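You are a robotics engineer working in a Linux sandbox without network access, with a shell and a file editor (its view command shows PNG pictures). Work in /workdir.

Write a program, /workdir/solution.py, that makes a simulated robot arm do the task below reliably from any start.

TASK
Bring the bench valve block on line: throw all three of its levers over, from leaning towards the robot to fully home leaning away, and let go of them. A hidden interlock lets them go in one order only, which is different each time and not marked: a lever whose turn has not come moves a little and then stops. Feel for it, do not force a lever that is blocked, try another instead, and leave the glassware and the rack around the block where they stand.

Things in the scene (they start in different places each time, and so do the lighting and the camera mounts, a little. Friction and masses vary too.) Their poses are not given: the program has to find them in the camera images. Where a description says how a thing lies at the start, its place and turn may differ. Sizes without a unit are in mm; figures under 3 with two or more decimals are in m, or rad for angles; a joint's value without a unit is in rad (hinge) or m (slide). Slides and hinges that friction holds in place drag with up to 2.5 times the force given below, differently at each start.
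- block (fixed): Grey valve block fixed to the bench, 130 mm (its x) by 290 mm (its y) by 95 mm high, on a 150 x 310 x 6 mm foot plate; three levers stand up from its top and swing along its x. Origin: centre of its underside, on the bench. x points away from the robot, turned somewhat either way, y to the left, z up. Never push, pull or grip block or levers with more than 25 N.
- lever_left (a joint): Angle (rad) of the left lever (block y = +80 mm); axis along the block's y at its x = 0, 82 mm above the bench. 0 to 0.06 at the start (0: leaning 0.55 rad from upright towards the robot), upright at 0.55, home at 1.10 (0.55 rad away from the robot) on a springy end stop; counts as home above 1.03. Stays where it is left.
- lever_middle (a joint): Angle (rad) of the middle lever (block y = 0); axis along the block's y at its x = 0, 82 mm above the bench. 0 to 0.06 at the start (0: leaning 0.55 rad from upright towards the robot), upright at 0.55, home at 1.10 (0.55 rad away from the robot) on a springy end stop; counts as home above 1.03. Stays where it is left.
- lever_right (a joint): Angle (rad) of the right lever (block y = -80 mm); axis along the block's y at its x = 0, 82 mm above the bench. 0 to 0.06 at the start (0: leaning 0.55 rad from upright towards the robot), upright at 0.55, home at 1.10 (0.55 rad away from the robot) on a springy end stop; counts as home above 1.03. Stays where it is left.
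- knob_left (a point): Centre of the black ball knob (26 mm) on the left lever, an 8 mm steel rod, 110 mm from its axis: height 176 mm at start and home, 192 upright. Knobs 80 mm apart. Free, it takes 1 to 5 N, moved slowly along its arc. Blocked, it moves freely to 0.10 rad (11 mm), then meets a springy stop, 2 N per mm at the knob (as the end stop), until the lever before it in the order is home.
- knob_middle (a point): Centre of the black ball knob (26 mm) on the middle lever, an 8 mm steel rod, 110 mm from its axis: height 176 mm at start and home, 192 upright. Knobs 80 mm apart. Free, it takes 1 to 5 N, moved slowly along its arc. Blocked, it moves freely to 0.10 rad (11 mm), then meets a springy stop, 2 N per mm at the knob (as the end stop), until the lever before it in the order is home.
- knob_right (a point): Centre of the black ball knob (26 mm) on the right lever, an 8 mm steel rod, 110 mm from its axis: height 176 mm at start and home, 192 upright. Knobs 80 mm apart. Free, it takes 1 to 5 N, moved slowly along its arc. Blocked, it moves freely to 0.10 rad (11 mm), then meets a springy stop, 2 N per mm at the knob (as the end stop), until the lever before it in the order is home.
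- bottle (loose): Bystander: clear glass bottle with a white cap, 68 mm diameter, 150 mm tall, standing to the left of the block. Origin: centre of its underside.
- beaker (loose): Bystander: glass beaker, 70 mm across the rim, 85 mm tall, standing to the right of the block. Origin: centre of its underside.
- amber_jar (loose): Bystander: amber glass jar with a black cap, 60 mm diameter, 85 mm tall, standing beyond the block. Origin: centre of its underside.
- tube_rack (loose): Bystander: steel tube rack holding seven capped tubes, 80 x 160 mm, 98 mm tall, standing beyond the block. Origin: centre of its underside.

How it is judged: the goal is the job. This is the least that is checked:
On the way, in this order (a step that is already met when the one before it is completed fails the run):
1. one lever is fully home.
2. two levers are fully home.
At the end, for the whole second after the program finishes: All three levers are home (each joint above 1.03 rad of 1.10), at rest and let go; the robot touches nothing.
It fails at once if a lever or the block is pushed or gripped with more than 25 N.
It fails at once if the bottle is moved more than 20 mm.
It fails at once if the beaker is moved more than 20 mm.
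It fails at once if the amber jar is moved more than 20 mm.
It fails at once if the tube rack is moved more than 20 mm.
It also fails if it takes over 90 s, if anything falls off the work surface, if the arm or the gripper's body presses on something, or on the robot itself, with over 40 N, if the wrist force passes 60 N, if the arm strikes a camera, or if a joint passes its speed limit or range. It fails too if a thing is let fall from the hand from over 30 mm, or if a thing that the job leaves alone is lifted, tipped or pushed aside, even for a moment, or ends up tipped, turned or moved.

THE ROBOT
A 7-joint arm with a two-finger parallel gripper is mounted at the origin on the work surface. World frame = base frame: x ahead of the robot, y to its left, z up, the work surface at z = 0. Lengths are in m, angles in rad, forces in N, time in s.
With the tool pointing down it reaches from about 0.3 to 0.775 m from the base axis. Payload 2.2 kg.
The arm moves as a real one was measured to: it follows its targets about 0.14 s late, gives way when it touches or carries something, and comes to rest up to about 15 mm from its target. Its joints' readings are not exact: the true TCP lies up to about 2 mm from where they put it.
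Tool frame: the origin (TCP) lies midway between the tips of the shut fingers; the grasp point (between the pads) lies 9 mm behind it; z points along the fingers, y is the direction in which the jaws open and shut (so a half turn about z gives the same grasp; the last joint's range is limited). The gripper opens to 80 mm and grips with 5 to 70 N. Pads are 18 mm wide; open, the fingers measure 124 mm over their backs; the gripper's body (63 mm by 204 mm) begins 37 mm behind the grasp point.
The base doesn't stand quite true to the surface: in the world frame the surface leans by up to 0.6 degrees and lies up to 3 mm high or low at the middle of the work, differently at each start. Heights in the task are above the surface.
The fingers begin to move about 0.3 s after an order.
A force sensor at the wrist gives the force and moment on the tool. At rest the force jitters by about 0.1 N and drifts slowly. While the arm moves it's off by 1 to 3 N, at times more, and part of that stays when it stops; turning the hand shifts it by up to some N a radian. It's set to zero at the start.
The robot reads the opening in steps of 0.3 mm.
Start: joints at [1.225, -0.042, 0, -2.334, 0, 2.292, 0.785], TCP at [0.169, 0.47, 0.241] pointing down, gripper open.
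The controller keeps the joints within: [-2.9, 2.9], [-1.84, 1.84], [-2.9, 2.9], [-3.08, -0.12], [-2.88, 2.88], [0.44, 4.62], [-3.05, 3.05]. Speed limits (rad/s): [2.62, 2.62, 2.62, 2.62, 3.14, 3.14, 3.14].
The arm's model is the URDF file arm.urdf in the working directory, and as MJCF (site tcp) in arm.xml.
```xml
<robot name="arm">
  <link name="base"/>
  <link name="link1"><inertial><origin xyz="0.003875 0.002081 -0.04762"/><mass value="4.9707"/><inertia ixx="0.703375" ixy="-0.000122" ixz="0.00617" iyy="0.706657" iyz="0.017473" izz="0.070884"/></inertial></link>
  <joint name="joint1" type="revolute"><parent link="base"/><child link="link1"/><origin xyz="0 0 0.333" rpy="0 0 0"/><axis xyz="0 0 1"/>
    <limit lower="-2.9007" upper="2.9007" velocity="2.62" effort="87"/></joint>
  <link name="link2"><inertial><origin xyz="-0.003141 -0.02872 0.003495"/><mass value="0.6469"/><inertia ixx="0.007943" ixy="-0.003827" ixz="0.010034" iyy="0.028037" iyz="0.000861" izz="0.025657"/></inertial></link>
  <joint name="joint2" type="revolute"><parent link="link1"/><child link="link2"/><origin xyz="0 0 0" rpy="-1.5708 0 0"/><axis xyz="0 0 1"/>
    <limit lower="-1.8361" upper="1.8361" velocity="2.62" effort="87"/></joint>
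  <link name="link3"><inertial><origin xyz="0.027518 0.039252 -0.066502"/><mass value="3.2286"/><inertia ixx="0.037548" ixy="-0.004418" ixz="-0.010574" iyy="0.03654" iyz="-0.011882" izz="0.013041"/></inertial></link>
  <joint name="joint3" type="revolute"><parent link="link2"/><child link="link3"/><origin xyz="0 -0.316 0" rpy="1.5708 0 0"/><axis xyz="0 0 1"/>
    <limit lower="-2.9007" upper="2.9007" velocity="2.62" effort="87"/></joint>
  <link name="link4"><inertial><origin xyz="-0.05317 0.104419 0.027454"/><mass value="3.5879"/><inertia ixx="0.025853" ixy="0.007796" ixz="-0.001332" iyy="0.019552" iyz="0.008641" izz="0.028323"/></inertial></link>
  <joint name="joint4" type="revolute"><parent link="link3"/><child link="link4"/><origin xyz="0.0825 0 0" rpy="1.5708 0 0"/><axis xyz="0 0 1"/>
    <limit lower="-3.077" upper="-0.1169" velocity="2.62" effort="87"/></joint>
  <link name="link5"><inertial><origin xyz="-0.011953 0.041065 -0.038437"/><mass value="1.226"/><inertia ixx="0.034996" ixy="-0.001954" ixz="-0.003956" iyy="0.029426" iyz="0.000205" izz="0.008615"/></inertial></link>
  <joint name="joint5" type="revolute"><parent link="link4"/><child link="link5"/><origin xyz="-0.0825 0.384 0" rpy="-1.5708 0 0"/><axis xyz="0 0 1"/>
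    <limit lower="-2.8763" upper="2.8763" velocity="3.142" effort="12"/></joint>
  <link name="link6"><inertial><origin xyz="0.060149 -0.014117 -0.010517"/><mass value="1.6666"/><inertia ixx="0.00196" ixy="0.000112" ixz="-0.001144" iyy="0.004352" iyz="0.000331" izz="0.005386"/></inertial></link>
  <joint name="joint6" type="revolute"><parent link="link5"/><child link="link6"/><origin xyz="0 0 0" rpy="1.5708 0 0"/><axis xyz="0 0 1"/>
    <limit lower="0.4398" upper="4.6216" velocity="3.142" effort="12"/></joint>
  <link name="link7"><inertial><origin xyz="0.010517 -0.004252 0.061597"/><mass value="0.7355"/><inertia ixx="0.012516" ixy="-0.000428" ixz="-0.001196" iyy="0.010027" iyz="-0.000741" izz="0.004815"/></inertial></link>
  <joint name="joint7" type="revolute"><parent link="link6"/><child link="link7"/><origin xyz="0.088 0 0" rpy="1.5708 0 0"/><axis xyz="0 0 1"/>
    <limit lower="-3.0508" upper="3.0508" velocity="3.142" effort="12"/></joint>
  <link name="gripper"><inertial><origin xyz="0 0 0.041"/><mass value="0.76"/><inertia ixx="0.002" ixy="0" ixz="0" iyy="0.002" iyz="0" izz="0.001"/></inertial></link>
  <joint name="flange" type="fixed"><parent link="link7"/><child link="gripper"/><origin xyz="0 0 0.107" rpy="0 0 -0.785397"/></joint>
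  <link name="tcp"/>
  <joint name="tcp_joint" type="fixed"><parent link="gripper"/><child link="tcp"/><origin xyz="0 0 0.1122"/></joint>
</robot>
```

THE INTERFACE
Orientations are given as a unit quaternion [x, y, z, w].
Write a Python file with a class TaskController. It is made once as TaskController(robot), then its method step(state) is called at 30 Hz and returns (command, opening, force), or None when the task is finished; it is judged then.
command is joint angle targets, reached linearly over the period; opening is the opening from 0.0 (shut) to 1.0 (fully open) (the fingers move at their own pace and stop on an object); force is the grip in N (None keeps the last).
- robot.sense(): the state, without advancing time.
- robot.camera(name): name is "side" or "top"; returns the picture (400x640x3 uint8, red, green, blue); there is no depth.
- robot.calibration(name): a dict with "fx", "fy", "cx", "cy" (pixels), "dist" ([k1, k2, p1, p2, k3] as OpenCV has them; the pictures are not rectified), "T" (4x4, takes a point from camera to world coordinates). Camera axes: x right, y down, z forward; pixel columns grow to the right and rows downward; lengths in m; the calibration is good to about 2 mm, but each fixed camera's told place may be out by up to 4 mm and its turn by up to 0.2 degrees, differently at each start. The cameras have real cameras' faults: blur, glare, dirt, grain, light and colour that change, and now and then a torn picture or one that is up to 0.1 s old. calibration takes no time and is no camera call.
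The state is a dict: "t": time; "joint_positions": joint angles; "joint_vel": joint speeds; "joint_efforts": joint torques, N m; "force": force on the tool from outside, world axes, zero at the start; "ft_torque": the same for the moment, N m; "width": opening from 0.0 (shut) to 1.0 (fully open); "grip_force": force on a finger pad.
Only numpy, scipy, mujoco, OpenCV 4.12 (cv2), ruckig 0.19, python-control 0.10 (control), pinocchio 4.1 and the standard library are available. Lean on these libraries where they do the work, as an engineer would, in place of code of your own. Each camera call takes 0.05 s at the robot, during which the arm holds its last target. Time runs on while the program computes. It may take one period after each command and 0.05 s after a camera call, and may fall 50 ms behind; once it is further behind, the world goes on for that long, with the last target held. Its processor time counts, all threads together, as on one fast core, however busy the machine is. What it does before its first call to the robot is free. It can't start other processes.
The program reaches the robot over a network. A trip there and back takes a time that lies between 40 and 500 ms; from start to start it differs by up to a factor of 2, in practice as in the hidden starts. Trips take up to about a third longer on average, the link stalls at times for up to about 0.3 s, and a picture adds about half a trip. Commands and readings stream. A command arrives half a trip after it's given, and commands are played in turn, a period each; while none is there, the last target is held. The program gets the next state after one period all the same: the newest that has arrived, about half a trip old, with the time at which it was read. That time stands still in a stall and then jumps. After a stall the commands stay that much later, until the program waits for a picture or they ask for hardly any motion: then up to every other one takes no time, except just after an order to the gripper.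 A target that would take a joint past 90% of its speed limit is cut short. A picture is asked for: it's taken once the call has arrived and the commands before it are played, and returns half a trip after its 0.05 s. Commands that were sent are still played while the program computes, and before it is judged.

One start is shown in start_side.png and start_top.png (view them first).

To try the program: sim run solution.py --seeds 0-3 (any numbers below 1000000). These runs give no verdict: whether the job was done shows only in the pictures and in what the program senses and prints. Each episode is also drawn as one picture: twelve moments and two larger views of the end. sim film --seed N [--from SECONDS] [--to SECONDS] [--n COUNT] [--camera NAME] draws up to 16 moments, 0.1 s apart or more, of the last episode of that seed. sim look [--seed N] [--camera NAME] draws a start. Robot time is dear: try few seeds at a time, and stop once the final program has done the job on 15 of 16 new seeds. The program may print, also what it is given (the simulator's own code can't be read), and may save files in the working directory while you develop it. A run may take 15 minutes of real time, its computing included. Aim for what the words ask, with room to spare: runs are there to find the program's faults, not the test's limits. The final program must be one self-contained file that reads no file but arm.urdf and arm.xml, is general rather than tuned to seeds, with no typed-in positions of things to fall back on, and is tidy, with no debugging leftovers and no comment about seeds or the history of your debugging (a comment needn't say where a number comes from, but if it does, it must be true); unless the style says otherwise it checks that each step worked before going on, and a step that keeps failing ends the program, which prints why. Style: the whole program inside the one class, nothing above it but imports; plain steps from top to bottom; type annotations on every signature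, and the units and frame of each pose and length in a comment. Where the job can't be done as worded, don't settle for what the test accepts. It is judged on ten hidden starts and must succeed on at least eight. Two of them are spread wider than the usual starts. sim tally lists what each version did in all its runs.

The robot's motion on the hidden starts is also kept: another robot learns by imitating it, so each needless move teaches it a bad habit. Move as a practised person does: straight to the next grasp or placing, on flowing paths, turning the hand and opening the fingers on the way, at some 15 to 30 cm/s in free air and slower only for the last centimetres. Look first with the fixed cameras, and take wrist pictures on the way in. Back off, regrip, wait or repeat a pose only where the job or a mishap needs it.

View /workdir/start_side.png

View /workdir/start_top.png

```bash
cd /workdir; ls -la; cat arm.xml; sim --help; sim run --help; sim look --help; nproc
```

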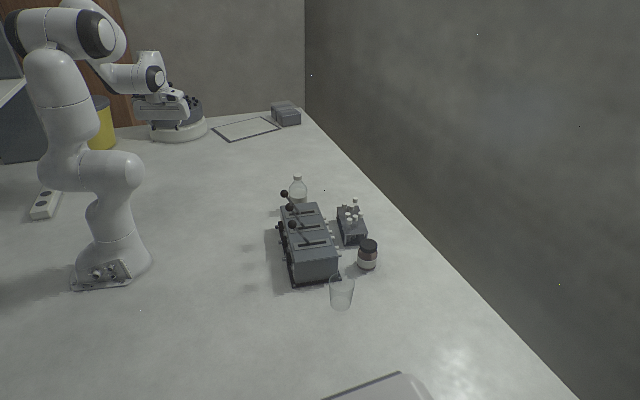

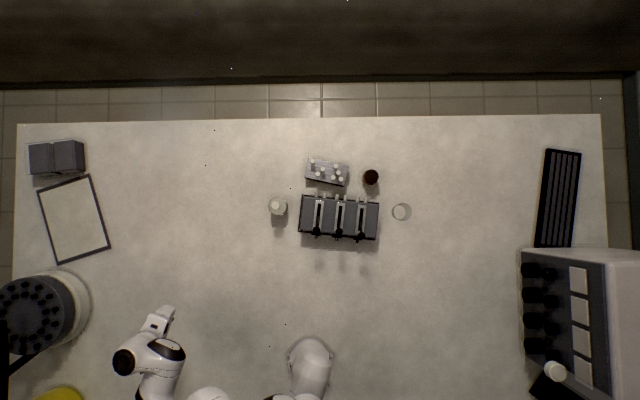

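```text
total 672
drwxr-xr-x  3 agent agent   4096 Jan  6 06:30 .
drwxr-xr-x 23 root  root    4096 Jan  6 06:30 ..
-rw-r--r--  1 agent agent   3568 Jan  1  1970 arm.urdf
-rw-r--r--  1 agent agent   2534 Jan  1  1970 arm.xml
drwxr-xr-x  2 agent agent   4096 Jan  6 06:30 pics
-rw-r--r--  1 agent agent 335923 Jan  1  1970 start_side.png
-rw-r--r--  1 agent agent 325268 Jan  1  1970 start_top.png
<mujoco model="arm">
  <compiler angle="radian" eulerseq="XYZ"/>
  <worldbody>
    <body name="link1" pos="0 0 0.333" euler="0 0 0">
      <joint name="joint1" axis="0 0 1" range="-2.9007 2.9007" armature="0.258"/>
      <inertial pos="0.003875 0.002081 -0.04762" mass="4.9707" fullinertia="0.703375 0.706657 0.070884 -0.000122 0.00617 0.017473"/>
      <body name="link2" pos="0 0 0" euler="-1.5708 0 0">
        <joint name="joint2" axis="0 0 1" range="-1.8361 1.8361" armature="0.307"/>
        <inertial pos="-0.003141 -0.02872 0.003495" mass="0.6469" fullinertia="0.007943 0.028037 0.025657 -0.003827 0.010034 0.000861"/>
        <body name="link3" pos="0 -0.316 0" euler="1.5708 0 0">
          <joint name="joint3" axis="0 0 1" range="-2.9007 2.9007" armature="0.185"/>
          <inertial pos="0.027518 0.039252 -0.066502" mass="3.2286" fullinertia="0.037548 0.03654 0.013041 -0.004418 -0.010574 -0.011882"/>
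          <body name="link4" pos="0.0825 0 0" euler="1.5708 0 0">
            <joint name="joint4" axis="0 0 1" range="-3.077 -0.1169" armature="0.19"/>
            <inertial pos="-0.05317 0.104419 0.027454" mass="3.5879" fullinertia="0.025853 0.019552 0.028323 0.007796 -0.001332 0.008641"/>
            <body name="link5" pos="-0.0825 0.384 0" euler="-1.5708 0 0">
              <joint name="joint5" axis="0 0 1" range="-2.8763 2.8763" armature="0.03"/>
              <inertial pos="-0.011953 0.041065 -0.038437" mass="1.226" fullinertia="0.034996 0.029426 0.008615 -0.001954 -0.003956 0.000205"/>
              <body name="link6" pos="0 0 0" euler="1.5708 0 0">
                <joint name="joint6" axis="0 0 1" range="0.4398 4.6216" armature="0.056"/>
                <inertial pos="0.060149 -0.014117 -0.010517" mass="1.6666" fullinertia="0.00196 0.004352 0.005386 0.000112 -0.001144 0.000331"/>
                <body name="link7" pos="0.088 0 0" euler="1.5708 0 0">
                  <joint name="joint7" axis="0 0 1" range="-3.0508 3.0508" armature="0.037"/>
                  <inertial pos="0.010517 -0.004252 0.061597" mass="0.7355" fullinertia="0.012516 0.010027 0.004815 -0.000428 -0.001196 -0.000741"/>
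                  <body name="gripper" pos="0 0 0.107" euler="0 0 -0.785397">
                    <inertial pos="0 0 0.041" mass="0.76" diaginertia="0.002 0.002 0.001"/>
                    <site name="tcp" pos="0 0 0.1122"/>
                  </body>
                </body>
              </body>
            </body>
          </body>
        </body>
      </body>
    </body>
  </worldbody>
</mujoco>usage: sim [-h] {run,look,film,tally} ...

positional arguments:
  {run,look,film,tally}

options:
  -h, --help            show this help message and exit
usage: sim run [-h] [--seeds SEEDS] [--film] program

positional arguments:
  program

options:
  -h, --help     show this help message and exit
  --seeds SEEDS
  --film
usage: sim look [-h] [--seed SEED] [--camera CAMERA]

options:
  -h, --help       show this help message and exit
  --seed SEED
  --camera CAMERA
4
```

```bash
cd /workdir; for s in 0 1 2 3; do sim look --seed $s; done; ls pics; python -c "
import cv2,numpy as np
a=cv2.imread('start_side.png')[160:320,240:400];b=cv2.imread('start_top.png')[130:290,260:420]
cv2.imwrite('/tmp/z.png',cv2.resize(np.hstack([a,b]),None,fx=5,fy=5,interpolation=cv2.INTER_CUBIC))"
```

View /tmp/z.png

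```text
picture: /workdir/pics/look_1.png
picture: /workdir/pics/look_2.png
picture: /workdir/pics/look_3.png
picture: /workdir/pics/look_4.png
look_1.png
look_2.png
look_3.png
look_4.png
```

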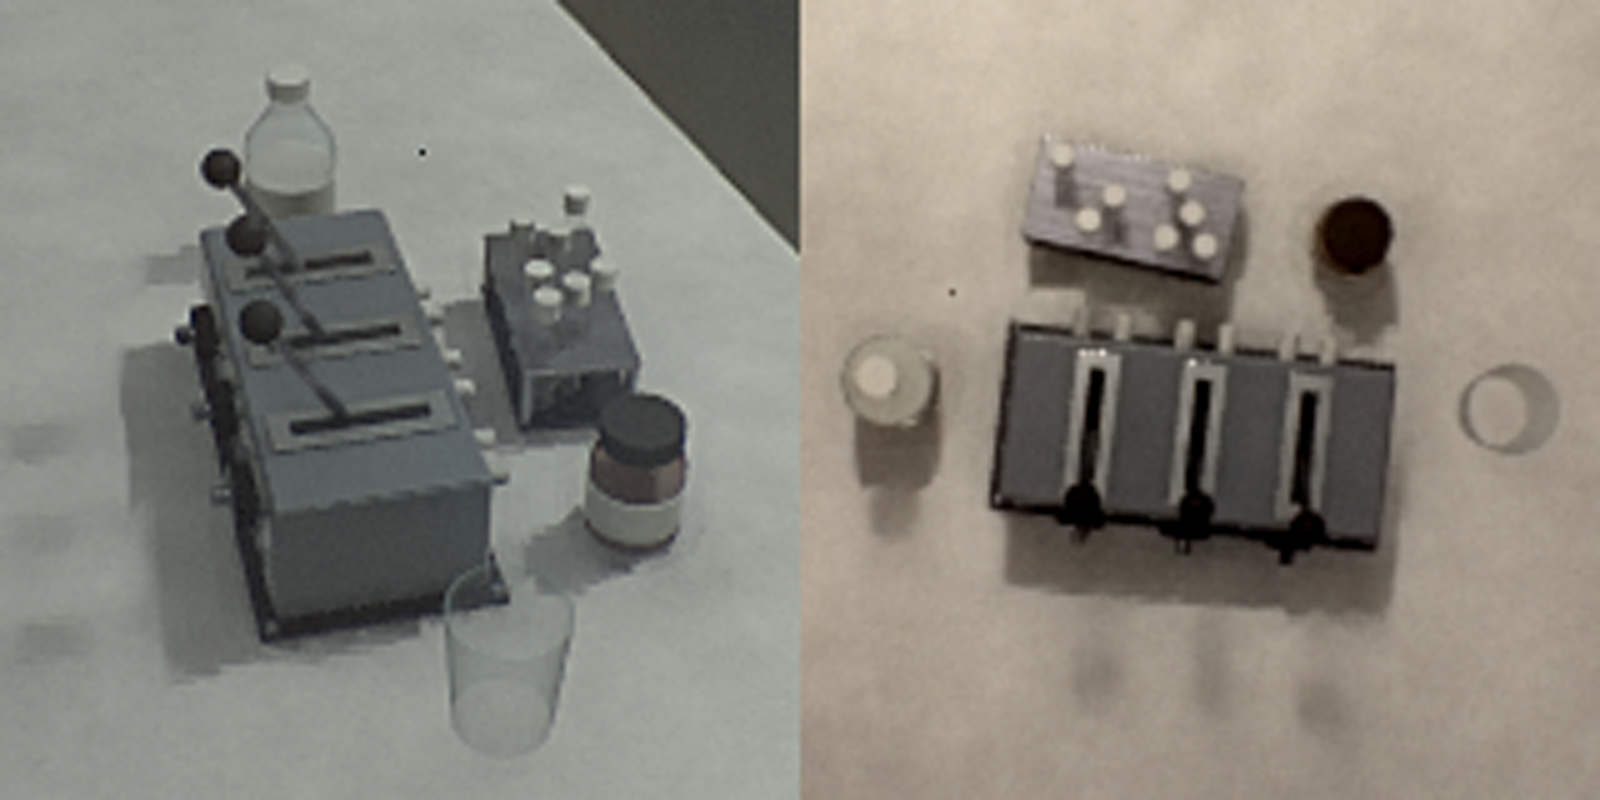

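View /workdir/pics/look_1.png

```bash
cd /workdir; mkdir -p data dev; cat > dev/grab.py <<'E'
import numpy as np, pickle, time, os
class TaskController:
    def __init__(s, robot):
        s.r=robot
        d={}
        t0=robot.sense()['t']
        for n in ('top','side'):
            d[n]=robot.camera(n); d[n+'_cal']=robot.calibration(n)
            print(n, robot.sense()['t'])
        k=len(os.listdir('/workdir/data'))
        pickle.dump(d,open('/workdir/data/g%03d_%d.pkl'%(k,os.getpid()),'wb'))
        if k==0: print(d['top_cal'],d['side_cal'],robot.sense())
    def step(s,st): return None
E
time sim run dev/grab.py --seeds 0-1; ls data pics
```

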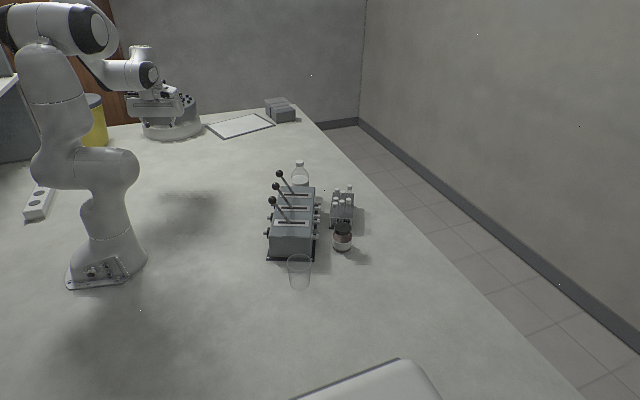

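```text
seed 0: ran (1.72 s)
  peaks (forces smoothed over 0.04 s; joint_speed as a share of its limit): {'wrist_N': 0.02, 'joint_speed': 0.0}
  printed:
    top 0.1417
    side 0.375
    {'fx': 391.31, 'fy': 390.74, 'cx': 316.67, 'cy': 197.13, 'dist': array([-0.05383,  0.0624 ,  0.00013,  0.00065, -0.02057]), 'T': array([[-0.0059283 , -0.99632799,  0.08541301,  0.51274684],
           [-0.99997415,  0.00625412,  0.00354756, -0.04951624],
           [-0.00406872, -0.08538977, -0.99633932,  1.54725385],
           [ 0.        ,  0.        ,  0.        ,  1.        ]])} {'fx': 366.18, 'fy': 366.23, 'cx': 321.49, 'cy': 195.12, 'dist': array([-0.03299,  0.0374 ,  0.00034, -0.00014, -0.01302]), 'T': array([[ 0.92832207, -0.19647565,  0.31561917,  0.25386294],
           [-0.37172037, -0.50534008,  0.77875244, -0.99175879],
           [ 0.00648913, -0.84025515, -0.54215235,  0.78729361],
           [ 0.        ,  0.        ,  0.        ,  1.        ]])} {'t': 0.375, 'joint_positions': array([ 1.22489903e+00, -4.18910116e-02,  1.00799018e-04, -2.33498677e+00,
           -3.63640866e-06,  2.29225100e+00,  7.85399283e-01]), 'joint_vel': array([ 3.10576326e-05,  1.83653646e-04,  2.10026838e-04,  4.74418733e-04,
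            1.97135764e-05,  3.17080620e-04, -1.00228844e-03]), 'joint_efforts': array([ -0.0625494 , -26.75180297,  -0.09056475,  20.88823496,
             0.47381272,   2.31448861,  -0.12298656]), 'force': array([-0.02034967, -0.02226673,  0.05409823]), 'ft_torque': array([-0.00415752, -0.00231328, -0.0072038 ]), 'grip_force': 0.0, 'width': 1.0009937888198757}
seed 1: ran (1.69 s)
  peaks (forces smoothed over 0.04 s; joint_speed as a share of its limit): {'wrist_N': 0.03, 'joint_speed': 0.0}
  printed:
    top 0.1333
    side 0.3417
2 run
data:
g000_1166.pkl
g001_1167.pkl

pics:
look_1.png
look_2.png
look_3.png
look_4.png

real	0m2.385s
user	0m0.015s
sys	0m0.011s
```

```bash
cd /workdir; sim run dev/grab.py --seeds 2-23 | grep -v peaks | tr '\n' ' '; ls data; cat > dev/mont.py <<'E'
import pickle,glob,cv2,numpy as np
fs=sorted(glob.glob('/workdir/data/g*.pkl'))
for n,(a,b,c,d) in dict(top=(110,310,220,420),side=(130,330,210,410)).items():
    t=[cv2.resize(pickle.load(open(f,'rb'))[n][a:b,c:d,::-1],None,fx=1.6,fy=1.6,interpolation=cv2.INTER_CUBIC) for f in fs[:24]]
    cv2.imwrite('/tmp/m_%s.png'%n,np.vstack([np.hstack(t[i:i+6]) for i in range(0,24,6)]))
E
python dev/mont.py
```

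View /tmp/m_top.png

View /tmp/m_side.png

```text
seed 2: ran (1.73 s)   printed:     top 0.225     side 0.3917 seed 3: ran (1.66 s)   printed:     top 0.1333     side 0.3167 seed 4: ran (1.68 s)   printed:     top 0.15     side 0.3417 seed 5: ran (1.82 s)   printed:     top 0.1167     side 0.4917 seed 6: ran (1.6 s)   printed:     top 0.1167     side 0.2667 seed 7: ran (1.68 s)   printed:     top 0.1417     side 0.3333 seed 8: ran (1.62 s)   printed:     top 0.1333     side 0.2833 seed 9: ran (1.64 s)   printed:     top 0.1333     side 0.3 seed 10: ran (1.59 s)   printed:     top 0.1167     side 0.2583 seed 11: ran (1.61 s)   printed:     top 0.125     side 0.275 seed 12: ran (1.66 s)   printed:     top 0.1333     side 0.3083 seed 13: ran (1.62 s)   printed:     top 0.1333     side 0.2917 seed 14: ran (1.57 s)   printed:     top 0.1083     side 0.25 seed 15: ran (1.57 s)   printed:     top 0.1     side 0.25 seed 16: ran (1.66 s)   printed:     top 0.125     side 0.3167 seed 17: ran (1.61 s)   printed:     top 0.1167     side 0.275 seed 18: ran (1.68 s)   printed:     top 0.1583     side 0.3417 seed 19: ran (1.73 s)   printed:     top 0.25     side 0.4 seed 20: ran (1.59 s)   printed:     top 0.125     side 0.2667 seed 21: ran (1.57 s)   printed:     top 0.1167     side 0.25 seed 22: ran (1.64 s)   printed:     top 0.125     side 0.3 seed 23: ran (1.61 s)   printed:     top 0.125     side 0.2667 22 run g000_1166.pkl
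g001_1167.pkl
g002_1451.pkl
g003_1450.pkl
g004_1452.pkl
g005_1453.pkl
g006_1798.pkl
g007_1816.pkl
g008_1876.pkl
g009_1879.pkl
g010_2161.pkl
g011_2213.pkl
g012_2296.pkl
g013_2299.pkl
g014_2558.pkl
g015_2662.pkl
g016_2716.pkl
g017_2720.pkl
g018_2978.pkl
g019_3014.pkl
g020_3136.pkl
g021_3140.pkl
g022_3398.pkl
g023_3400.pkl
```

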